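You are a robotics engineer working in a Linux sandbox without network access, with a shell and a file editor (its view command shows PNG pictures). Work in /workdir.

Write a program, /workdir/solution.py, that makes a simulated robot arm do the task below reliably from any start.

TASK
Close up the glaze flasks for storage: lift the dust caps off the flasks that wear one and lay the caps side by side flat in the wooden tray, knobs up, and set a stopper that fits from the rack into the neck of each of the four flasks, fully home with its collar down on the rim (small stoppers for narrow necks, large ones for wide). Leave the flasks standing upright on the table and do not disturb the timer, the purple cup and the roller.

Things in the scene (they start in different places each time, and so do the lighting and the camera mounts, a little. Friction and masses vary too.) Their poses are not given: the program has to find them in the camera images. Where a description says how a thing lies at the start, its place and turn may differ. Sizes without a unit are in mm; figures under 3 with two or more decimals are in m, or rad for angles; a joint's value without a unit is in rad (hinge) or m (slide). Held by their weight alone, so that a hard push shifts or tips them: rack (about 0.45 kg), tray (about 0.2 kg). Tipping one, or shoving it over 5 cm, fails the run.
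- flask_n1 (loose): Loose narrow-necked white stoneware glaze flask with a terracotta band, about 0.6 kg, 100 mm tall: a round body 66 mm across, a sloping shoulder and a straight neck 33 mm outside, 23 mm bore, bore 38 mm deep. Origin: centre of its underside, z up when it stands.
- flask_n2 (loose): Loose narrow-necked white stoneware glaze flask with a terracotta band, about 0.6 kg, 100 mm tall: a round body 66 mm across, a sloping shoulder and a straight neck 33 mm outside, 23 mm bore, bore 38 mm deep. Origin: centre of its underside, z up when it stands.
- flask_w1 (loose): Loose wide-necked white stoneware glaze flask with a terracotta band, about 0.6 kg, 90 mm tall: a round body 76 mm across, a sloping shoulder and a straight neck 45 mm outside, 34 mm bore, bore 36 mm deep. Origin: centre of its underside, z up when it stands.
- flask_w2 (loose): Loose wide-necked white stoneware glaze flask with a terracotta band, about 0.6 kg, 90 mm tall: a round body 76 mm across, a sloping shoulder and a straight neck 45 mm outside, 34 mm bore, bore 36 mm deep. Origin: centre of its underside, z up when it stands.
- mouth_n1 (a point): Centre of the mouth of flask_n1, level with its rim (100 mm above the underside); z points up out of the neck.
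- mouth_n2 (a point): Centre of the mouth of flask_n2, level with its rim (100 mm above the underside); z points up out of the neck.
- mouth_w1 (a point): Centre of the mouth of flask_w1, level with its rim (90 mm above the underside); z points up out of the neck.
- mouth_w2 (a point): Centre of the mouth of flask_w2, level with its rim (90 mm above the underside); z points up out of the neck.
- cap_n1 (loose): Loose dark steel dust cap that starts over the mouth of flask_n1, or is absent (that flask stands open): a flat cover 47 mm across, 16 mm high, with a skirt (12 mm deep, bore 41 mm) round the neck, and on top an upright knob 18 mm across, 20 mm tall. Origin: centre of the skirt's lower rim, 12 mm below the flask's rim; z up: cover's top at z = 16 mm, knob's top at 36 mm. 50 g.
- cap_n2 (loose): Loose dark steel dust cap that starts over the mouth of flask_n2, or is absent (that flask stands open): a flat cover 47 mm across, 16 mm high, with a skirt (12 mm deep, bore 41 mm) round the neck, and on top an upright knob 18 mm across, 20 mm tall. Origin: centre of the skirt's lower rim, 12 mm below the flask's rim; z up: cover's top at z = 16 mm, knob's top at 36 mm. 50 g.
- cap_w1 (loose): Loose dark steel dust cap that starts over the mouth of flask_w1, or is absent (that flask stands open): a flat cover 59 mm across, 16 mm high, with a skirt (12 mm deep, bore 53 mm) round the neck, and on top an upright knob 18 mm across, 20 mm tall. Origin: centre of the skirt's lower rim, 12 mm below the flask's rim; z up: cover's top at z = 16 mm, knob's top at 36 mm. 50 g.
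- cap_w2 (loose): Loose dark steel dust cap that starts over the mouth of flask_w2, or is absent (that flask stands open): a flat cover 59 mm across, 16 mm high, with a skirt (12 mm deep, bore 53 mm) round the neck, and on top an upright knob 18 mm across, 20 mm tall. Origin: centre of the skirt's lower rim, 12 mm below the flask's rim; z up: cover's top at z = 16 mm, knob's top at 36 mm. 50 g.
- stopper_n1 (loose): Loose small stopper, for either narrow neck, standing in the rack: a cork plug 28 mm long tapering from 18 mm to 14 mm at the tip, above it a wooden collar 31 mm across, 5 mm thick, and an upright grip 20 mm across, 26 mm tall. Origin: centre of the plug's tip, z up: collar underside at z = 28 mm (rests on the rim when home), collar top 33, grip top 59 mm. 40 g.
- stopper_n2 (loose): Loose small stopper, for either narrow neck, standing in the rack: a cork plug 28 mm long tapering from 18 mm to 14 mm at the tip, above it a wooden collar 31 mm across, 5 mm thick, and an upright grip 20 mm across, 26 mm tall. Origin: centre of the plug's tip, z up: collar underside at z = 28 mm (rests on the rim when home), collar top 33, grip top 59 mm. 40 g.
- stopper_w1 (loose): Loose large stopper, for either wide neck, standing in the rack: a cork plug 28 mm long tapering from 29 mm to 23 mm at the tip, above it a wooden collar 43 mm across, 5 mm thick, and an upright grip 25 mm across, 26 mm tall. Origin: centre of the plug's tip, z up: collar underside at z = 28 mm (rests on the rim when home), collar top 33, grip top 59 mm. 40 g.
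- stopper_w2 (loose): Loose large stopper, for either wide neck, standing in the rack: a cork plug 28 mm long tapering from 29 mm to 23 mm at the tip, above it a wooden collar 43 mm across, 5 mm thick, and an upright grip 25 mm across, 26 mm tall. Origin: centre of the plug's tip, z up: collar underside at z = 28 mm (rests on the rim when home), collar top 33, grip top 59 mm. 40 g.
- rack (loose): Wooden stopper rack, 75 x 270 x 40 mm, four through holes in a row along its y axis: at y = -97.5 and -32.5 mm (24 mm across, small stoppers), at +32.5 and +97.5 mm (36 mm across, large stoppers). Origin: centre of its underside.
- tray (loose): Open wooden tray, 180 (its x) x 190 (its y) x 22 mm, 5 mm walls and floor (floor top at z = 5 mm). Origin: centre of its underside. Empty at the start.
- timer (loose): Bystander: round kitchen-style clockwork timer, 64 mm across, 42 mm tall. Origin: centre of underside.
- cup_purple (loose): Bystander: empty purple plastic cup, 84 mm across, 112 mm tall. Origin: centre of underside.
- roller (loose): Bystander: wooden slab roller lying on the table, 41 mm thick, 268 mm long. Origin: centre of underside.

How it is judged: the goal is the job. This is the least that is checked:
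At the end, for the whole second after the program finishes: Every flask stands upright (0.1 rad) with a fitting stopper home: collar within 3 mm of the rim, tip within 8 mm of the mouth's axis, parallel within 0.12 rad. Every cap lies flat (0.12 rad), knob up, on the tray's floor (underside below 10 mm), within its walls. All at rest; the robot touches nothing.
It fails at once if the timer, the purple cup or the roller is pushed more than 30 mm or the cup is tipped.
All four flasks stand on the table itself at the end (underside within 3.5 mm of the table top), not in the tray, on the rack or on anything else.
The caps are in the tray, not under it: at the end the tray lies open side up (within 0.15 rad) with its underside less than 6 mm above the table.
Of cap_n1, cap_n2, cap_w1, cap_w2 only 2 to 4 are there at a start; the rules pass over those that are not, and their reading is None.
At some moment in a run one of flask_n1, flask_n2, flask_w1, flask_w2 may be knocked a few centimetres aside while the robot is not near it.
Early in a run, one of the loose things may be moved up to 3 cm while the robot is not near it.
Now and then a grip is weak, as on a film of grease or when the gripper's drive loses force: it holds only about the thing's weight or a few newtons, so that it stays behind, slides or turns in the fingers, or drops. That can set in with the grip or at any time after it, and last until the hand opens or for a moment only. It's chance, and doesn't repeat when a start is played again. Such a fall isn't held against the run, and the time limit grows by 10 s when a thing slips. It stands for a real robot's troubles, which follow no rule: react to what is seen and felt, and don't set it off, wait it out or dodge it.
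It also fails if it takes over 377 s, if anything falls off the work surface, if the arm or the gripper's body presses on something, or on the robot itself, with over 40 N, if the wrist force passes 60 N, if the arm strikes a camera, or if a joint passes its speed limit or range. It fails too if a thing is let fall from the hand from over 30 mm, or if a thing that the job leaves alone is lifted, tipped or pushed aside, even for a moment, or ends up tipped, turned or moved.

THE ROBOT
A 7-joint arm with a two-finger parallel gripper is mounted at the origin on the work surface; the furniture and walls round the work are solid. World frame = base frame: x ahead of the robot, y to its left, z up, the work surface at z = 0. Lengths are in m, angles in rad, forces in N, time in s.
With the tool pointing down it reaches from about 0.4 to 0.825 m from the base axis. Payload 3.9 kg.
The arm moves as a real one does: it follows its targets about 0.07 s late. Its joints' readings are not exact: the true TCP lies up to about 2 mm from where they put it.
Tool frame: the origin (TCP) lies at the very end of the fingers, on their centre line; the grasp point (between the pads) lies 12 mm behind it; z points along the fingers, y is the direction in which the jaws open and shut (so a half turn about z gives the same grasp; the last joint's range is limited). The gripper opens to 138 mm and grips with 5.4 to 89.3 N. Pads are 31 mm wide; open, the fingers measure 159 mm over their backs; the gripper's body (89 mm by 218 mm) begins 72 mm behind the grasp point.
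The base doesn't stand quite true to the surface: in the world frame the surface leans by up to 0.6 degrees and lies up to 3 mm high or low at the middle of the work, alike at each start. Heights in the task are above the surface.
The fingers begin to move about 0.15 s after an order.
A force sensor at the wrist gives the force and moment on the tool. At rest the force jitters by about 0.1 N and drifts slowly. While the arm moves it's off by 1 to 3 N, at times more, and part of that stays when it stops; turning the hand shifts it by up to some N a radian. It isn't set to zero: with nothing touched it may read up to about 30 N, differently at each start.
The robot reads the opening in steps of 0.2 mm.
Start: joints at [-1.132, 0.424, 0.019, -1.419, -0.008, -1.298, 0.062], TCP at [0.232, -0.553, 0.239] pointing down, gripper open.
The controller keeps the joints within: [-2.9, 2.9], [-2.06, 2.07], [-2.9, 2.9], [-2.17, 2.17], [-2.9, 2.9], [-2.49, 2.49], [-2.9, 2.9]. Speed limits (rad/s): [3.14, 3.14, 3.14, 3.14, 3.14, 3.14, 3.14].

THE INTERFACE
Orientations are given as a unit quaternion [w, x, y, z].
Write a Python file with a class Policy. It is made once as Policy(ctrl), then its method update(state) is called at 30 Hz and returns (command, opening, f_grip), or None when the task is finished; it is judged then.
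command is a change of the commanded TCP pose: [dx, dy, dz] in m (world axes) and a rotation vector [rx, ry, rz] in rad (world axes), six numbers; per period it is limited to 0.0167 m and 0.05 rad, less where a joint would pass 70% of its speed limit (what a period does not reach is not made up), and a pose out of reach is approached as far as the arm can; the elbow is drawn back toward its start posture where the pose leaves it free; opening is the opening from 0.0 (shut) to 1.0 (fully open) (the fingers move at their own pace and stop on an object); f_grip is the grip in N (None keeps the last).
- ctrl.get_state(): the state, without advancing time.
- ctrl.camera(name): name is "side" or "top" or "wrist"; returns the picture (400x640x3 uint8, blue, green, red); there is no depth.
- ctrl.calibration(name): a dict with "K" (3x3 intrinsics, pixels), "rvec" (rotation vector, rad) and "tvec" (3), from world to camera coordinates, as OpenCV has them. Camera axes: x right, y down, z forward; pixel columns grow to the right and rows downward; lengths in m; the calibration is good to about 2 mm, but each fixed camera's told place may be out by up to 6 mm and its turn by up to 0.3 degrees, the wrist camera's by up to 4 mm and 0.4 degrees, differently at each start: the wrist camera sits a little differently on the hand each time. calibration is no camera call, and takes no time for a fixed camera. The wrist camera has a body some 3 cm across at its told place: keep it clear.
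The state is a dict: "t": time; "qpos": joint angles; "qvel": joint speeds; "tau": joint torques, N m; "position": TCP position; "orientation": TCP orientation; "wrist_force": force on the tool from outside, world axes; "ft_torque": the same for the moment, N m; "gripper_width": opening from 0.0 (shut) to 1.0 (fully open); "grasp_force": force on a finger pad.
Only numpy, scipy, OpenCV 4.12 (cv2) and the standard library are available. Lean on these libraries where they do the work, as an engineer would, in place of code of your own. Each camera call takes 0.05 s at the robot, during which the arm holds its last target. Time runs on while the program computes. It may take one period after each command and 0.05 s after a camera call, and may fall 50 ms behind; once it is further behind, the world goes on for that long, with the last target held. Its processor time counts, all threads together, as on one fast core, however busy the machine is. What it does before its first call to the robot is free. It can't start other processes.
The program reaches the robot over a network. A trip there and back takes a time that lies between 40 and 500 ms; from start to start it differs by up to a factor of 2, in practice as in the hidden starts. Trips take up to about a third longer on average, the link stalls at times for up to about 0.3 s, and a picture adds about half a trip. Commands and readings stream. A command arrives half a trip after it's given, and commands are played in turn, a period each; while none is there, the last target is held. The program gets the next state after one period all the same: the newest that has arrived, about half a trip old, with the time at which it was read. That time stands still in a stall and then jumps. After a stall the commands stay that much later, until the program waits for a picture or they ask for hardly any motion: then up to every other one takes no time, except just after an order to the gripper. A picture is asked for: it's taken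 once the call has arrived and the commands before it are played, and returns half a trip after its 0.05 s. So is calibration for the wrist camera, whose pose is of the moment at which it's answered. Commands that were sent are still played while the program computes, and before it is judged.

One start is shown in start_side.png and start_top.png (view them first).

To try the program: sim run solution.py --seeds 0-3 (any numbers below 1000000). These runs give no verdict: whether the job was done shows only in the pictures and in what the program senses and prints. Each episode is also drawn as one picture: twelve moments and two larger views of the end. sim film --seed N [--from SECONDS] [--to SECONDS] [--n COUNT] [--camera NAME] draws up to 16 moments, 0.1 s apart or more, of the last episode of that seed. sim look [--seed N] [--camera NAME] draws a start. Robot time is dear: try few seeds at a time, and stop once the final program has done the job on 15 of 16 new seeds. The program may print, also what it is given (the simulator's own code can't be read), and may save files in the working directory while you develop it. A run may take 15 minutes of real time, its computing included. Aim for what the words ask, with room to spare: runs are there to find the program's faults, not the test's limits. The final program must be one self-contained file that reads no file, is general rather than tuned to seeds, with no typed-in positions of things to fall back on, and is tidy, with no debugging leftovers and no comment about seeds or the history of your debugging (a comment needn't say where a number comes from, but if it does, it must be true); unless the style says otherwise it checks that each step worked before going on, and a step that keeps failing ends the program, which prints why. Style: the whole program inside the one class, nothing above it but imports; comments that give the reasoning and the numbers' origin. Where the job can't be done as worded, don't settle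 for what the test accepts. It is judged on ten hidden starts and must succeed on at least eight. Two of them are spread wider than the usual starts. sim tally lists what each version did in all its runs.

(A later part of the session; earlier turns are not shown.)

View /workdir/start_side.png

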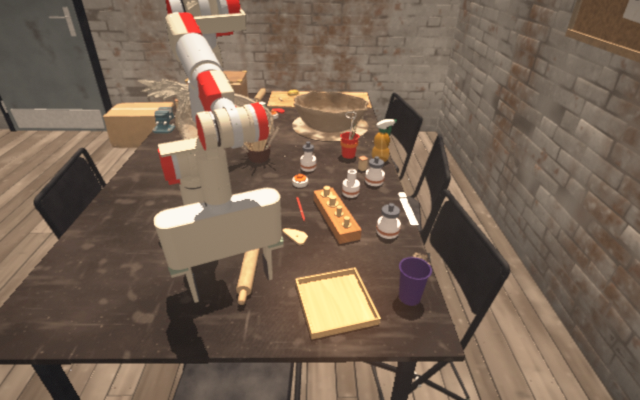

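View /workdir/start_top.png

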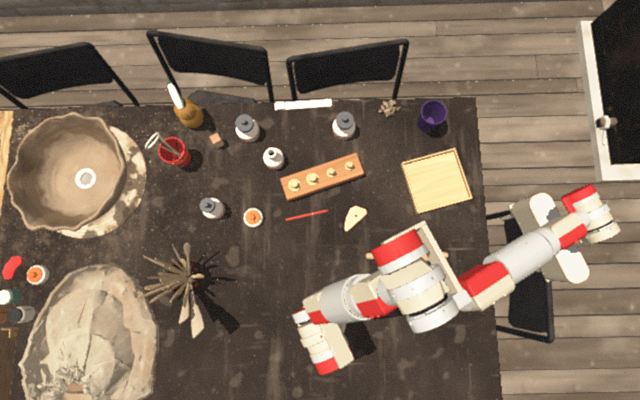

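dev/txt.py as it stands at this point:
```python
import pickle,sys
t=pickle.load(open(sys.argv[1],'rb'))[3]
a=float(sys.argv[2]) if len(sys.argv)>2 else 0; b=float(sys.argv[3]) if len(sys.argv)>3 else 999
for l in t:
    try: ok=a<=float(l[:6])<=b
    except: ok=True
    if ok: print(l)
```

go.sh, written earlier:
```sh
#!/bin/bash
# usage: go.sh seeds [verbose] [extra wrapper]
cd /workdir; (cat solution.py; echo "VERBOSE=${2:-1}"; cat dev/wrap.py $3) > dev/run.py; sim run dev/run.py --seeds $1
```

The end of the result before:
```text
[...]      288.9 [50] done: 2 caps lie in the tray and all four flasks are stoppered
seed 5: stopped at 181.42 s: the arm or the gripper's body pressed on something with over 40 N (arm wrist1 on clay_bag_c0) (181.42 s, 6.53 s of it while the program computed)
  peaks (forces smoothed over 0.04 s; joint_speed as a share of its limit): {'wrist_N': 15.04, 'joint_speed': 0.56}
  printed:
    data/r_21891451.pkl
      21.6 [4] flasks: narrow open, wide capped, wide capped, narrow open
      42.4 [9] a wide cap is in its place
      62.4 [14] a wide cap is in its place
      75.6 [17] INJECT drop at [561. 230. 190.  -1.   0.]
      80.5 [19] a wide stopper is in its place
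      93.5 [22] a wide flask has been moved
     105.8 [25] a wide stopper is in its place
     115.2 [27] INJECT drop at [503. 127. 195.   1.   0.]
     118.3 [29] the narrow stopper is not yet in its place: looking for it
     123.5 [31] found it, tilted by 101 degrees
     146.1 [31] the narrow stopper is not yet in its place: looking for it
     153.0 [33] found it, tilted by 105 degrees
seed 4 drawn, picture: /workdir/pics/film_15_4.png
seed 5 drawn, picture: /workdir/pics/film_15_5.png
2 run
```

```bash
cd /workdir; mv data/r_21891348.pkl data/d4.pkl; mv data/r_21891451.pkl data/d5.pkl; python3 dev/txt.py data/d4.pkl 94 260 | grep -v "flask r"; echo; python3 dev/txt.py data/d5.pkl 117 ;  sim film --seed 5 --from 160 --to 181.4 --n 8 --camera top;  sim film --seed 4 --from 103 --to 128 --n 12 --camera wrist
python3 - <<'E'
import pickle,numpy as np
np.set_printoptions(precision=2,suppress=True,linewidth=170)
log=pickle.load(open('data/d5.pkl','rb'))[1]
print(log[(log[:,0]>160)][::20][:,[0,1,2,3,10,11,12,13,14,15,16,17,18,19,20,21]])
E
```

View /workdir/pics/film_15_5.png

```text
  95.7 [19]    . loose [494. 322.  10.] [-0.32  0.89  0.33] 0.70; [334. 207.  55.] [ 0.4  -0.34 -0.85] 0.51
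  98.7 [20]    . loose [495. 320.   9.] [-0.3   0.91  0.3 ] 0.72; [477. 375.  26.] [ 0.31 -0.9  -0.3 ] 0.59
  98.7 [20]    . agree (array([495. , 321. ,   8.2]), array([-0.3 ,  0.9 ,  0.31]), 0.71)
  98.7 [20] found it, tilted by 72 degrees
  98.7 [20]    . pick stopper at [495.  321.    8.2] ax [-0.3   0.9   0.31] grasp [480.25, 364.89, 12.01, 1.89, 0.61] jaws 44 cost 306 sq True direct True
 106.4 [20]    . press v15 hit True above goal 14.1 xy [ 2.2 -0.1]
 106.4 [20] the hand met something on the way down
 106.4 [20] the wide stopper is not yet in its place: looking for it
 112.5 [21]    . loose [496. 320.   9.] [-0.31  0.9   0.3 ] 0.73; [495. 321.   6.] [-0.28  0.83  0.49] 0.57
 115.2 [22]    . loose [495. 320.   9.] [-0.3   0.91  0.3 ] 0.71; [479. 376.  18.] [ 0.29 -0.92 -0.25] 0.67
 115.2 [22]    . agree (array([495.5, 320.3,   8.2]), array([-0.3 ,  0.9 ,  0.31]), 0.7)
 115.2 [22] found it, tilted by 72 degrees
 115.2 [22]    . pick stopper at [495.5 320.3   8.2] ax [-0.3   0.9   0.31] grasp [480.83, 364.2, 12.06, -1.25, -0.61] jaws 44 cost 352 sq True direct True
 127.4 [22]    . press v15 hit True above goal 13.0 xy [2.1 0.7]
 127.4 [22] the hand met something on the way down
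 127.4 [22] the wide stopper is not yet in its place: looking for it
 133.2 [23]    . loose [497. 322.   6.] [-0.31  0.9   0.31] 0.72; [497. 321.  10.] [-0.31  0.9   0.3 ] 0.71
 138.1 [24]    . loose [498. 322.   9.] [-0.31  0.9   0.3 ] 0.75; [498. 322.   9.] [-0.31  0.9   0.31] 0.73
 138.1 [24]    . agree (array([497.2, 321.5,   7.9]), array([-0.31,  0.9 ,  0.31]), 0.73)
 138.1 [24] found it, tilted by 72 degrees
 138.1 [24]    . pick stopper at [497.2 321.5   7.9] ax [-0.31  0.9   0.31] grasp [481.58, 367.21, 13.97, -1.24, -0.35] jaws 44 cost 449 sq True direct True
 148.9 [25]    . held [42.7  0.1 22.2] lean -0.91 0.75 w 24.8
 158.3 [27]    . held [41.2  0.3 26.5] lean -0.85 0.73 w 24.8
 164.6 [27]    . press v8 hit True above goal 1.5 xy [ 0.1 -0.5]
 171.9 [28]    . is_home [347.6 292.2  59.1] d [2.3 1. ] ax [0. 0. 1.] 0.72
 171.9 [28] a wide stopper is in its place
 174.9 [29]    . choose_stopper [473.3 123.1   5.8] d [-1.3 -0.6] ax [0. 0. 1.] 0.71
 174.9 [29]    . pick stopper at [473.3 123.1   5.8] ax [0. 0. 1.] grasp [473.27, 123.06, 46.75, -0.19, 0.0] jaws 44 cost 3 sq True direct True
 181.8 [30]    . held [-1.1  0.  41. ] lean 0.00 0.84 w 24.5
 186.9 [32]    . held [-1.3  0.  41. ] lean 0.00 0.81 w 24.5
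 191.9 [32]    . press v8 hit False above goal 0.3 xy [ 0.1 -0.5]
 196.3 [33]    . is_home [677.2 -81.6  59.4] d [ 1.1 -0.1] ax [0. 0. 1.] 0.76
 196.3 [33] a wide stopper is in its place
 199.2 [34]    . choose_stopper [455.3  -7.2   5.9] d [-1.6 -0.3] ax [0. 0. 1.] 0.76
 199.2 [34]    . pick stopper at [455.3  -7.2   5.9] ax [0. 0. 1.] grasp [455.31, -7.23, 46.91, -0.19, 0.0] jaws 44 cost 120 sq True direct True
 206.9 [35]    . held [-0.4 -0.  41. ] lean 0.00 0.71 w 19.6
 207.2 [35] INJECT drop at [470. -16. 195.  -0.   0.]
 211.3 [37]    . is_home [571.5 -87.2  69.5] d [ 7.5 -0.7] ax [0. 0. 1.] 0.79
 211.3 [37] the narrow stopper is not yet in its place: looking for it
 213.9 [38]    . loose [560. -39.  12.] [ 0.19  0.96 -0.2 ] 0.67; [561. -41.  22.] [ 0.18  0.95 -0.26] 0.58
 217.4 [39]    . loose [562. -40.  12.] [ 0.18  0.97 -0.15] 0.70; [562. -38.  21.] [ 0.18  0.97 -0.18] 0.69
 217.4 [39]    . agree (array([561.2, -39.7,  14.7]), array([ 0.19,  0.97, -0.18]), 0.68)
 217.4 [39] found it, tilted by 100 degrees
 217.4 [39]    . pick stopper at [561.2 -39.7  14.7] ax [ 0.19  0.97 -0.18] grasp [570.59, 9.38, 0.97, -1.76, -0.26] jaws 44 cost 485 sq True direct True
 230.9 [40]    . held [52.2  0.1 -0.3] lean -1.49 0.72 w 19.6
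 242.0 [42]    . held [52.2  0.1 -0.4] lean -1.49 0.56 w 19.6
 247.1 [42]    . press v8 hit True above goal 3.4 xy [0.1 0.8]
 255.8 [43]    . is_home [566.4 -88.9  69.5] d [ 1.1 -1.9] ax [0. 0. 1.] 0.80
 255.8 [43] a narrow stopper is in its place

 117.6 [28]    . flask r10 narrow open [418.9 381.1  -4.2] d [-1.2 -0.4] 0.88
 118.3 [29]    . flask r10 narrow open [419.1 381.   -4.2] d [ 0.2 -0.1] 0.88
 118.3 [29]    . is_home [424.7 385.3  67.8] d [5.7 4.3] ax [0. 0. 1.] 0.81
 118.3 [29] the narrow stopper is not yet in its place: looking for it
 120.7 [30]    . flask r4 narrow open [418.1 380.5  -4.2] d [-0.9 -0.6] 0.90
 120.7 [30]    . flask r4 narrow open [623.8 135.6  -3.7] d [-0.6  0.6] 0.89
 120.7 [30]    . loose [472. 273.  20.] [-0.92  0.32 -0.24] 0.64; [471. 275.  34.] [-0.86  0.29 -0.43] 0.58
 123.5 [31]    . loose [473. 274.  11.] [-0.93  0.34 -0.15] 0.59; [472. 275.  20.] [-0.93  0.34 -0.17] 0.56
 123.5 [31]    . agree (array([471.9, 273.6,  16.9]), array([-0.92,  0.33, -0.2 ]), 0.61)
 123.5 [31] found it, tilted by 101 degrees
 123.5 [31]    . pick stopper at [471.9 273.6  16.9] ax [-0.92  0.33 -0.2 ] grasp [414.38, 294.33, 4.36, 2.8, -0.44] jaws 44 cost 1703 sq True direct False
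 146.1 [31] the narrow stopper is not yet in its place: looking for it
 149.3 [32]    . loose [ 391. -269.   12.] [ 0.45  0.88 -0.17] 0.64; [ 391. -267.   21.] [ 0.45  0.88 -0.18] 0.63
 153.0 [33]    . loose [ 390. -267.   21.] [ 0.45  0.85 -0.27] 0.62; [ 390. -267.   21.] [ 0.46  0.85 -0.27] 0.60
 153.0 [33]    . agree (array([ 390.3, -267.5,   19.4]), array([ 0.45,  0.85, -0.26]), 0.62)
 153.0 [33] found it, tilted by 105 degrees
 153.0 [33]    . pick stopper at [ 390.3 -267.5   19.4] ax [ 0.45  0.85 -0.26] grasp [413.31, -224.21, 2.4, -2.06, -0.35] jaws 44 cost 454 sq True direct True
 167.7 [34]    . held [49.8 -0.2  0.8] lean -1.49 0.66 w 19.6
 174.9 [35]    . flask r10 narrow open [418.5 380.6  -4.2] d [-0.5 -0.4] 0.88
picture: /workdir/pics/part_2_5.png
picture: /workdir/pics/part_3_4.png
[[ 160.03  417.25 -222.94  133.79  413.31 -224.21   43.27   -2.06   -0.35   -0.04    0.37   -0.18   -1.91   -0.32   -0.98    2.04]
 [ 160.68  414.25 -224.96   37.55  413.31 -224.21   37.4    -2.06   -0.35   -0.04    0.52   -0.2    -2.     -0.35   -0.75    2.11]
 [ 161.37  413.93 -224.36   36.11  413.31 -224.21   29.51   -2.06   -0.35   -0.03    0.52   -0.21   -2.     -0.35   -0.75    2.11]
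 [ 162.03  413.36 -224.18   26.05  413.31 -224.21   19.65   -2.06   -0.35   -0.03    0.54   -0.21   -2.01   -0.35   -0.72    2.12]
 [ 162.7   413.35 -224.17   16.18  413.31 -224.21    9.79   -2.06   -0.35   -0.02    0.56   -0.22   -2.02   -0.34   -0.7     2.12]
 [ 163.37  413.35 -224.2     6.32  413.31 -224.21    2.4    -2.06   -0.35   -0.02    0.58   -0.23   -2.02   -0.34   -0.68    2.12]
 [ 163.99  413.35 -224.19    2.86  413.31 -224.21    2.4    -2.06   -0.35   -0.01    0.59   -0.24   -2.02   -0.34   -0.67    2.12]
 [ 164.68  412.84 -224.31    2.84  413.31 -224.21    4.     -2.06   -0.35   -0.01    0.59   -0.24   -2.02   -0.33   -0.66    2.12]
 [ 165.36  408.63 -223.2     4.61  413.31 -224.21   25.86   -2.06   -0.35   -0.01    0.59   -0.24   -2.02   -0.33   -0.68    2.11]
 [ 166.03  412.33 -224.68   33.68  413.31 -224.21  104.83   -2.06   -0.35   -0.01    0.54   -0.24   -2.     -0.32   -0.74    2.09]
 [ 166.69  411.56 -226.01  171.65  413.31 -224.21  215.49   -2.06   -0.35   -0.      0.33   -0.24   -1.86   -0.3    -1.07    1.99]
 [ 167.92  413.42 -224.18  215.53  413.36 -224.15  215.52   -2.06   -0.35   -0.02    0.28   -0.21   -1.8    -0.3    -1.18    1.97]
 [ 168.56  416.51 -222.95  217.14  418.71 -217.16  215.18   -1.99   -0.34   -0.02    0.27   -0.2    -1.8    -0.31   -1.18    1.96]
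 [ 169.24  427.28 -205.57  214.63  438.65 -188.49  213.84   -1.72   -0.32   -0.01    0.24   -0.16   -1.84   -0.32   -1.13    1.85]
 [ 169.93  455.69 -161.33  213.38  470.63 -129.93  211.32   -1.2    -0.28    0.01    0.19   -0.09   -1.9    -0.33   -1.02    1.55]
 [ 170.59  486.33  -85.77  209.96  501.33  -41.42  207.86   -0.5    -0.22    0.02    0.14    0.01   -1.93   -0.24   -0.92    0.98]
 [ 171.26  505.     14.56  205.27  515.44   65.88  203.99    0.29   -0.15    0.02    0.15    0.12   -1.9    -0.07   -0.92    0.22]
 [ 171.9   507.62  118.11  201.78  507.22  171.26  200.33    1.04   -0.09    0.07    0.21    0.24   -1.81   -0.01   -1.02   -0.4 ]
 [ 172.58  492.28  209.85  198.42  485.3   254.01  197.44    1.63   -0.04    0.19    0.28    0.32   -1.73   -0.05   -1.11   -0.87]
 [ 173.24  470.49  275.25  196.35  465.27  303.12  195.68    1.99   -0.01    0.32    0.32    0.35   -1.69   -0.1    -1.15   -1.17]
 [ 173.9   457.19  318.51  195.06  456.77  320.55  195.04    2.12   -0.      0.42    0.34    0.33   -1.66   -0.11   -1.16   -1.32]
 [ 174.97  456.14  321.74  194.89  456.19  321.7   195.      2.13    0.      0.5     0.35    0.24   -1.65   -0.09   -1.16   -1.38]
 [ 175.63  455.36  322.72  195.38  454.97  323.88  197.26    2.13    0.06    0.54    0.35    0.19   -1.64   -0.09   -1.16   -1.37]]
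```

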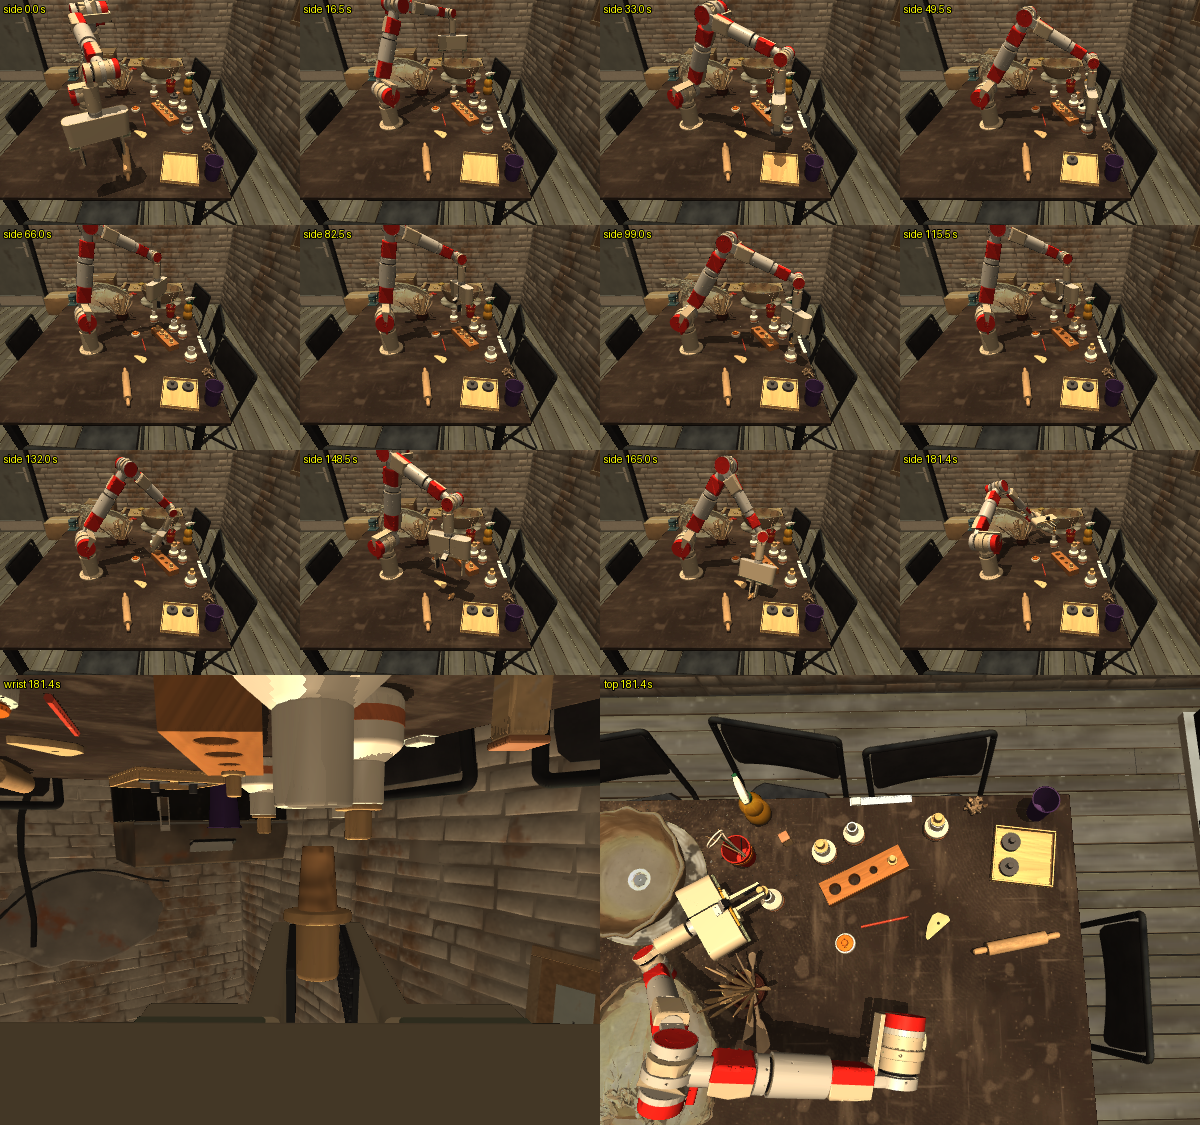

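```bash
cd /workdir && wc -l solution.py && sed -n 1,420p solution.py
```

```bash
cd /workdir && sed -n 420,860p solution.py
```

```bash
cd /workdir && sed -n 860,1300p solution.py; cat dev/go.sh dev/wrap.py dev/drop.py; sim tally
```

```text
1302 solution.py
from types import SimpleNamespace as Record

import cv2
import numpy as np
from scipy.ndimage import maximum_filter
from scipy.spatial import KDTree
from scipy.spatial.transform import Rotation


class Policy:
    """Uncaps four glaze flasks, lays the caps in the tray and stoppers the flasks.

    The top camera says roughly where things are. All that the hand acts on is measured by
    the wrist camera just beforehand, by matching the things' known outlines to the edges
    in the picture: edges survive the arm's hard shadows, colour thresholds do not.

    The job is a generator that yields one command per period. Lengths are in mm. A thing's
    pose is an `origin` and a `turn` (rotation matrix). The hand's pose is (x, y, z, yaw,
    pitch): the jaws always move horizontally, and at pitch 0 the fingers point down.
    """

    # Radii and heights from the task. The shoulder's height was measured in wrist pictures.
    FLASK = {"narrow": Record(height=100, body=33, neck=16.5, bore=11.5, depth=38, shoulder=46),
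             "wide": Record(height=90, body=38, neck=22.5, bore=17, depth=36, shoulder=42)}
    CAP = {"narrow": Record(cover=23.5, skirt=20.5), "wide": Record(cover=29.5, skirt=26.5)}
    STOPPER = {"narrow": Record(tip=7, plug=9, collar=15.5, grip=10),
               "wide": Record(tip=11.5, plug=14.5, collar=21.5, grip=12.5)}
    HOLES = (("narrow", -97.5), ("narrow", -32.5), ("wide", 32.5), ("wide", 97.5))
    # Along a thing's axis: the span of its knob or grip, how far it reaches below the rim of
    # a flask (both from the task), and where the fingertips go, 7 or 8 mm over cover or collar.
    KIND = {"cap": Record(handle=(16, 36), sink=12, hold_at=23),
            "stopper": Record(handle=(33, 59), sink=28, hold_at=41)}
    SEAT = 8.5  # height of a stopper's tip in the rack, as triangulated by the wrist camera
    # Places for caps in the tray's frame: the widest keep 14 mm from a wall, 23 mm from each other.
    SLOTS = ((-41, -44), (-41, 44), (41, -44), (41, 44))

    STROKE = 138  # full opening of the jaws
    JAWS = 44  # opening round a knob or grip: about 10 mm spare on each side
    GRIP = 20  # N: ample for 50 g, yet a jammed thing slides before the wrist is overloaded
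    TRAVEL = 195  # a stopper that has slid to the fingertips (59) still clears a closed flask (131)
    SURVEY = 270  # from here the wrist camera takes in the whole tray or rack
    # Range of the lean (rad) with which a thing can be set upright. One way the hand may tilt
    # until level; the other way the last joint reaches its limit first.
    LEANS = (-1.6, 0.7)
    CONTACT = 2000  # a pose that costs this much would touch something or is out of reach
    TRIES = 6

    # Match scores (see rate): things in plain view give 0.6 to 0.95, clutter up to 0.4.
    SEEN, SURE = 0.48, 0.6
    # Leeway of a fit: how far x, y, z (mm) and the turns about them (rad) may be off; 0 is fixed.
    SLIDING = (20, 20, 0, 0, 0, 0)
    UP = np.array([0.0, 0.0, 1.0])

    def __init__(self, ctrl):
        self.ctrl = ctrl
        self.shapes = self.make_shapes()
        self.plane = np.zeros(3)  # the table's height is plane @ (1, x, y)
        self.opening = self.STROKE
        self.flasks, self.stoppers, self.laid = [], [], []  # stoppers in the rack, caps in the tray
        self.cover = "capped"  # the state of a flask that is not open: "closed" once the caps are off
        self.held = None  # the thing in the hand, with its pose in the tool frame
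        self.last_held_at = None
        self.bumped = []  # grasps in which the hand met something unforeseen
        self.read(ctrl.get_state())
        self.job = self.run()

    def update(self, state):
        self.read(state)
        try:
            step = next(self.job)
        except StopIteration:
            return None
        except RuntimeError as reason:
            self.say(f"giving up: {reason}")
            return None
        return np.r_[step[:3] / 1000, step[3:]], self.opening / self.STROKE, self.GRIP

    def read(self, state):
        self.time = state["t"]
        self.tcp = 1000 * np.asarray(state["position"])
        self.turn = Rotation.from_quat(state["orientation"], scalar_first=True).as_matrix()
        self.force = np.asarray(state["wrist_force"])
        self.width = self.STROKE * state["gripper_width"]
        self.pad_force = state["grasp_force"]
        if self.holding():
            self.last_held_at = self.tcp

    def holding(self):
        """The jaws keep pressing, so they shut on losing a thing; the thinnest handle is 18 mm."""
        return self.held is not None and self.width > 8

    def say(self, text):
        print(f"{self.time:6.1f} s  {text}")

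    # ------------------------------------------------------------------ the job

    def run(self):
        yield from self.survey()
        for flask in self.flasks:
            if flask.state == "capped":
                yield from self.uncap(flask)
        self.cover = "closed"
        # Wide flasks first: stoppered, they stay 10 mm lower under the hand at the rack.
        for flask in sorted(self.flasks, key=lambda flask: flask.size != "wide"):
            yield from self.close(flask)
        yield from self.inspect()
        self.say(f"done: {len(self.laid)} caps lie in the tray and all four flasks are stoppered")

    def survey(self):
        """Calibrates the wrist camera, finds everything and measures the table's plane."""
        camera = self.camera_of(self.ctrl.calibration("wrist"))
        self.read(self.ctrl.get_state())
        self.mount = Record(K=camera.K, axes=self.turn.T @ camera.axes,
                            eye=self.turn.T @ (camera.eye - self.tcp))
        self.pose = self.home = np.r_[self.tcp, np.arctan2(self.turn[1, 0], self.turn[0, 0]), 0]
        self.top = self.camera_of(self.ctrl.calibration("top"))
        self.first_picture = self.ctrl.camera("top")
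        spots = self.read_top_picture()

        yield from self.travel(self.overview(self.tray.origin))
        yield from self.settle(1, 0.3)  # the commanded pose starts a few mm off the measured one
        views = [(yield from self.look())]
        for back in (-20, 120):
            views.append((yield from self.look(self.overview(self.rack.origin, back))))
        self.calibrate_mount(views)
        self.tray = self.see_oblong(views[:1], "tray", self.tray, measure_height=True)
        self.rack = self.see_oblong(views[1:], "rack", self.rack, measure_height=True)
        if not (self.tray and self.rack):
            raise RuntimeError("cannot find the tray and the rack")
        # Long straight edges give the height to about 0.7 mm, a flask to about 1.5 mm.
        heights = [(self.tray.origin, 0.7), (self.rack.origin, 0.7)]
        self.fit_plane(heights)
        self.see_cup(views[0])
        self.see_stoppers(views[1:], self.HOLES)

        for spot in spots:
            sizes = [size for size in self.FLASK if sum(f.size == size for f in self.flasks) < 2]
            if not sizes or any(np.linalg.norm(spot - f.origin) < 25 for f in self.flasks):
                continue
            seeing = [view for view in views if self.in_sight(view, spot + 75 * self.UP, 40)]
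            if not seeing:
                views.append((yield from self.look(self.overview(spot))))
            view = min(seeing or views[-1:], key=lambda view: np.linalg.norm(view.eye - spot))
            flask = self.see_flask(view, spot, 45, sizes, self.flasks)
            if self.SEEN < flask.score < 0.7 and seeing:  # doubtful from aslant: look from above
                views.append((yield from self.look(self.overview(flask.origin))))
                flask = self.see_flask(views[-1], spot, 45, sizes, self.flasks)
            if flask.score > self.SURE:
                self.flasks.append(flask)
                shape = self.shapes[flask.state, flask.size]
                seeing = [v for v in views if self.rate(v, shape, flask.origin, flask.turn) > self.SEEN]
                pose = self.fit(seeing, shape, flask.origin, flask.turn, (20, 20, 20, 0, 0, 0))
                heights.append((pose.origin, 1.5))
        if len(self.flasks) < 4:
            raise RuntimeError(f"found only {len(self.flasks)} of the four flasks")
        self.fit_plane(heights)
        self.map_clutter()
        self.say("flasks: " + ", ".join(f"{f.size} {f.state}" for f in self.flasks))

    def uncap(self, flask):
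        cap = Record(kind="cap", size=flask.size, turn=np.eye(3), origin=self.seat_on(flask, "cap"))
        self.opening = 70  # wide enough to see the whole cover between the fingers
        view = yield from self.visit(flask, self.plan_grasp(cap).pose[3], 10)
        if flask.state != "capped":
            return
        # The cap has 4 mm of play on the neck, so it is measured apart from the flask.
        origins = self.around(flask.origin, 6, self.FLASK[flask.size].height - self.KIND["cap"].sink)
        cap.origin = self.locate(view, self.shapes["cap", cap.size], origins).origin
        flask.state = "open"
        yield from self.deliver(cap, self.lay_in_tray)

    def close(self, flask):
        stopper = yield from self.choose_stopper(flask)
        yield from self.deliver(stopper, lambda: self.set_in_neck(flask))

    def choose_stopper(self, flask):
        """Takes the nearest fitting stopper off the rack's list, freshly measured."""
        self.opening = self.JAWS
        for again in (False, True):
            if again:  # not where it was: the rack has been moved
                view = yield from self.look(self.overview(self.rack.origin))
                self.rack = self.see_oblong([view], "rack", self.rack) or self.rack
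                self.see_stoppers([view], [(s.size, s.hole) for s in self.stoppers])
            fitting = [s for s in self.stoppers if s.size == flask.size]
            if not fitting:
                raise RuntimeError(f"no {flask.size} stopper is left in the rack")
            stopper = min(fitting, key=lambda s: np.linalg.norm(s.origin - flask.origin))
            view = yield from self.look(self.vantage(stopper.origin, self.plan_grasp(stopper).pose[3], 10))
            self.glance(view)
            pose = self.locate(view, self.shapes["head", stopper.size],
                               self.around(stopper.origin, 8, self.SEAT))
            if pose.score > self.SURE or again:
                break
        self.stoppers = [s for s in self.stoppers if s is not stopper]
        stopper.origin = self.last_held_at = pose.origin
        return stopper if pose.score > self.SEEN else (yield from self.find_again(stopper))

    def deliver(self, thing, put_away):
        """Gets a thing to its place, finding it again whenever it does not arrive."""
        for _ in range(self.TRIES):
            grasp = self.plan_grasp(thing)
            if grasp.blocked and thing.turn[2, 2] < 1:
                yield from self.drag(thing)
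            elif (yield from self.pick(thing, grasp)):
                if not grasp.direct:
                    yield from self.relay(grasp)
                elif (yield from put_away()):
                    self.say(f"a {thing.size} {thing.kind} is in its place")
                    return
            self.say(f"the {thing.size} {thing.kind} is not yet in its place: looking for it")
            thing = yield from self.find_again(thing)
        raise RuntimeError(f"a {thing.size} {thing.kind} was not placed in {self.TRIES} tries")

    def pick(self, thing, grasp):
        """Grasps and lifts a thing; True if it hangs securely in the hand."""
        pose, self.opening, self.last_held_at = grasp.pose, grasp.jaws, thing.origin
        plain = pose[4] == 0 and thing.turn[2, 2] == 1
        # Where the hand may touch something it feels its way down, from above all in the way.
        yield from self.approach(self.raised(pose, 50 if grasp.blocked else 35))
        yield from self.settle(1.5, 0.25)
        speed = 8 if grasp.blocked else 50 if plain else 15
        if (yield from self.press(pose, speed, 6)) and self.tcp[2] > pose[2] + 4:
            self.bumped.append(pose)
            self.say("the hand met something on the way down")
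            return False
        if self.pose is pose:
            yield from self.settle(1, 0.15)
        yield from self.set_jaws(0)
        turn = self.turn_of(pose)
        self.held = Record(kind=thing.kind, size=thing.size, turn=turn.T @ thing.turn,
                           origin=turn.T @ (thing.origin - self.pose[:3]))
        gripped = self.held.origin
        yield from self.rise()
        # The grips measure 0 to 0.5 mm under their size; the plugs differ from them by 2 mm or more.
        if not plain and thing.kind == "stopper" and abs(self.width - 2 * self.STOPPER[thing.size].grip + 0.2) > 1.3:
            grasp.direct = False
        if not grasp.direct:
            return self.holding()
        self.see_held((yield from self.look()))
        if self.holding() and plain and (self.held.origin[2] - gripped[2] > 5 or self.pad_force < self.GRIP / 4):
            self.say("the grip is slipping: putting the thing back to take it anew")
            yield from self.put(thing.origin, pose[3], self.KIND[thing.kind].sink)
            return False
        return self.holding()

    def lay_in_tray(self):
        """Lays the held cap in a free place; True if it is then seen lying there."""
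        size = self.held.size
        target, yaw = self.plan_slot()
        view = self.without_held((yield from self.look(self.vantage(target, yaw, 0))))
        if not self.holding():
            return False
        tray = self.see_oblong([view], "tray", self.tray)
        if not tray:
            view = self.without_held((yield from self.look(self.overview(self.tray.origin, 90))))
            tray = self.see_oblong([view], "tray", self.tray)
        if not tray:
            raise RuntimeError("lost sight of the tray")
        for cap in self.laid:  # if the tray was moved, the caps went with it
            cap.origin = tray.origin + tray.turn @ self.tray.turn.T @ (cap.origin - self.tray.origin)
        self.tray = tray
        self.see_cup(view)
        self.glance(view)
        target, yaw = self.plan_slot()
        if not (yield from self.put(target, yaw, 0)):
            return False
        self.opening = 70
        view = yield from self.look(self.vantage(target, yaw, 0))
        pose = self.locate(view, self.shapes["cap", size], self.around(target, 8, 5))
        if pose.score > 0.55:
            self.laid.append(Record(size=size, **vars(pose)))
        return pose.score > 0.55

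    def set_in_neck(self, flask):
        """Sets the held stopper into a flask; True if it is then seen to be home."""
        def best_yaw():
            clouds, target = self.obstacles(), self.seat_on(flask, "stopper")
            return min(self.yaws(target), key=lambda y: self.cost(self.pose_to_put(target, y), self.JAWS, clouds))

        # An upright stopper leaves the far half of the flask in view; a leaning one may hide it.
        yaw = best_yaw()
        view = yield from self.visit(flask, yaw, 10 if abs(self.lean()) < 0.2 else 70)
        if self.holding():
            self.glance(self.without_held(view))
            yaw = best_yaw()
            yield from self.put(self.seat_on(flask, "stopper"), yaw, self.KIND["stopper"].sink)
        self.held, self.opening = None, self.JAWS
        view = yield from self.visit(flask, yaw, 10)
        if not self.is_home(flask, view):
            flask.state = "open"
        return flask.state == "closed"

    def is_home(self, flask, view):
        """A stopper at the right height within the 2.5 mm of play that the bore leaves it."""
        height = self.FLASK[flask.size].height - self.KIND["stopper"].sink
        head = self.locate(view, self.shapes["head", flask.size], self.around(flask.origin, 10, height))
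        return (flask.state == "closed" and head.score > self.SEEN
                and np.linalg.norm((head.origin - flask.origin)[:2]) < 4.5)

    def put(self, origin, yaw, depth):
        """Sets the held thing down upright at origin, the last `depth` mm into or over something.

        False if it was lost on the way. Readings arrive up to 0.6 s after the command that
        caused them, so each leg ends at most a few mm past the first point of possible contact.
        """
        yield from self.approach(self.raised(self.pose_to_put(origin, yaw), depth + 12))
        self.see_held((yield from self.look()))
        ahead, left = np.array([np.cos(yaw), np.sin(yaw), 0]), np.array([-np.sin(yaw), np.cos(yaw), 0])
        for shift in (0 * ahead, 4 * ahead, -4 * ahead, 4 * left, -4 * left):
            if not self.holding():
                return False
            pose = self.pose_to_put(origin + shift, yaw)
            yield from self.move(self.raised(pose, depth + 7))
            yield from self.settle(0.8, 0.3)
            touched = depth > 0 and ((yield from self.press(self.raised(pose, depth - 5), 15, 4))
                                     or (yield from self.press(self.raised(pose, 3), 30, 5)))
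            if not touched or self.tcp[2] - pose[2] < depth / 2:  # past halfway it drops home by itself
                break
            self.say("landed on the rim: trying a little aside")
            yield from self.move(self.raised(pose, depth + 12))
            self.see_held((yield from self.look()))
        else:
            raise RuntimeError(f"the {self.held.kind} does not go in")
        if not touched:
            yield from self.press(self.raised(pose, -3.5), 8, 3)
        yield from self.release(self.JAWS)
        return True

    def relay(self, grasp):
        """Lays down, in the open, a fallen thing that cannot go to its place as it is held.

        A cap held across its skirt is turned as far toward upright as the hand can; from 35
        degrees it tips onto its skirt by itself. All is laid across the arm, where the hand
        tilts best for the next grasp.
        """
        held, lean, pitch = self.held, self.lean(), grasp.pose[4]
        if held.kind == "cap" and grasp.square:
            pitch = np.clip(np.sign(lean) * 0.6 - lean, -0.87, 0.87)
        hanging = -(self.surface_of(held) @ self.turn_of(np.r_[0, 0, 0, 0, pitch])[2]).min()
        height = max(hanging, 15.5 * abs(np.sin(pitch)) + 4)  # or else a fingertip's corner is lowest
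        clouds = self.obstacles()
        everything = np.vstack(clouds)[:, :2]
        options = []
        for radius in range(440, 700, 30):
            for azimuth in np.radians(np.arange(-45, 46, 3)):
                spot = self.on_table(radius * np.array([np.cos(azimuth), np.sin(azimuth)]), height)
                room = np.linalg.norm(everything - spot[:2], axis=1).min()
                if room > 40 and self.support(spot[None], held.kind)[0] == 0:
                    cost = (5000 * self.cluttered(self.around(spot, 80, pitch=8)) + 4 * max(80 - room, 0)
                            + 0.2 * np.linalg.norm(spot - self.tcp))
                    options += [(cost, np.r_[spot, azimuth + side * np.pi / 2, pitch]) for side in (-1, 1)]
        if not options:
            raise RuntimeError("no free place on the table to turn a fallen thing")
        _, pose = min(sorted(options, key=lambda option: option[0])[:120], key=lambda option: (
            option[0] + self.cost(option[1], grasp.jaws, clouds)
            + self.cost(np.r_[option[1][:4], np.sign(lean) * 0.8], grasp.jaws, clouds) / 2))
        yield from self.approach(self.raised(pose, 18))
        yield from self.settle(2, 0.2)
        yield from self.press(self.raised(pose, -1), 12, 3)
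        yield from self.release(max(grasp.jaws, self.width + 16))

    def drag(self, thing):
        """Draws a fallen thing out of a corner where no grasp fits, with the shut fingers on top of it."""
        points, clouds = self.surface_of(thing), self.obstacles()
        top = points[points[:, 2] > points[:, 2].max() - 3].mean(axis=0)
        everything = KDTree(np.vstack(clouds)[:, :2])

        def crowding(way):
            path = np.vstack([points[::5] + share * way for share in (0.25, 0.5, 0.75, 1)])
            return np.mean(np.maximum(40 - everything.query(path[:, :2])[0], 0) ** 2) + 3000 * self.cluttered(path)

        way = min(70 * self.circle(24), key=crowding)
        pose = min((np.r_[top + 15.5 * abs(np.sin(pitch)) * self.UP, yaw, pitch]
                    for yaw in self.yaws(top) for pitch in (-0.3, 0, 0.3)), key=lambda pose: (
            sum(self.cost(pose + np.r_[share * way, 0, 0], 0, clouds) for share in (0, 0.5, 1)) + 2000 * pose[4] ** 2))
        self.say("no grasp fits: drawing it into the open")
        self.opening, self.last_held_at = 0, top + way
        yield from self.approach(self.raised(pose, 12))
        yield from self.settle(1.5, 0.25)
        yield from self.press(self.raised(pose, -8), 5, 2)
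        for goal in np.linspace(self.raised(self.pose, -1), self.pose + np.r_[way[:2], -2, 0, 0], 70):
            yield self.step_to(goal)

    def find_again(self, thing):
        """Finds a thing that stayed behind or fell, however it lies."""
        self.held = None
        yield from self.rise()
        self.opening = self.STROKE  # the camera then sees past the fingers
        for _ in range(2):
            found = yield from self.search_at(thing, self.last_held_at, 200)
            if found:
                return found
            # From its start pose the arm hides and shades what it did in the first top picture.
            yield from self.travel(self.home)
            yield from self.settle(4, 2)  # long enough for the elbow to drift back too
            for spot in self.changed_spots(thing.kind, self.ctrl.camera("top")):
                found = yield from self.search_at(thing, spot, 120)
                if found:
                    return found
        raise RuntimeError(f"cannot find the fallen {thing.size} {thing.kind}")

    def search_at(self, thing, spot, radius):
        """Looks for a loose thing round a spot, and confirms it from a second place."""
        views, poses = [], []
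        yaw = self.nearest_yaw(spot)
        for back, aside in ((40, 0), (100, 60), (10, -60)):
            shift = aside * np.array([-np.sin(yaw), np.cos(yaw), 0])
            view = yield from self.look(self.vantage(spot + shift, yaw, back))
            view = self.only_material(self.without_known(view), thing.kind)
            seen = self.see_loose(view, thing, spot, radius)
            if not seen and not views:
                return None
            if seen:
                poses += seen
                for earlier in views:
                    found = self.agree_on(thing, [earlier, view], poses)
                    if found:
                        self.say(f"found it, tilted by {np.degrees(np.arccos(found.turn[2, 2])):.0f} degrees")
                        return found
                views.append(view)
```

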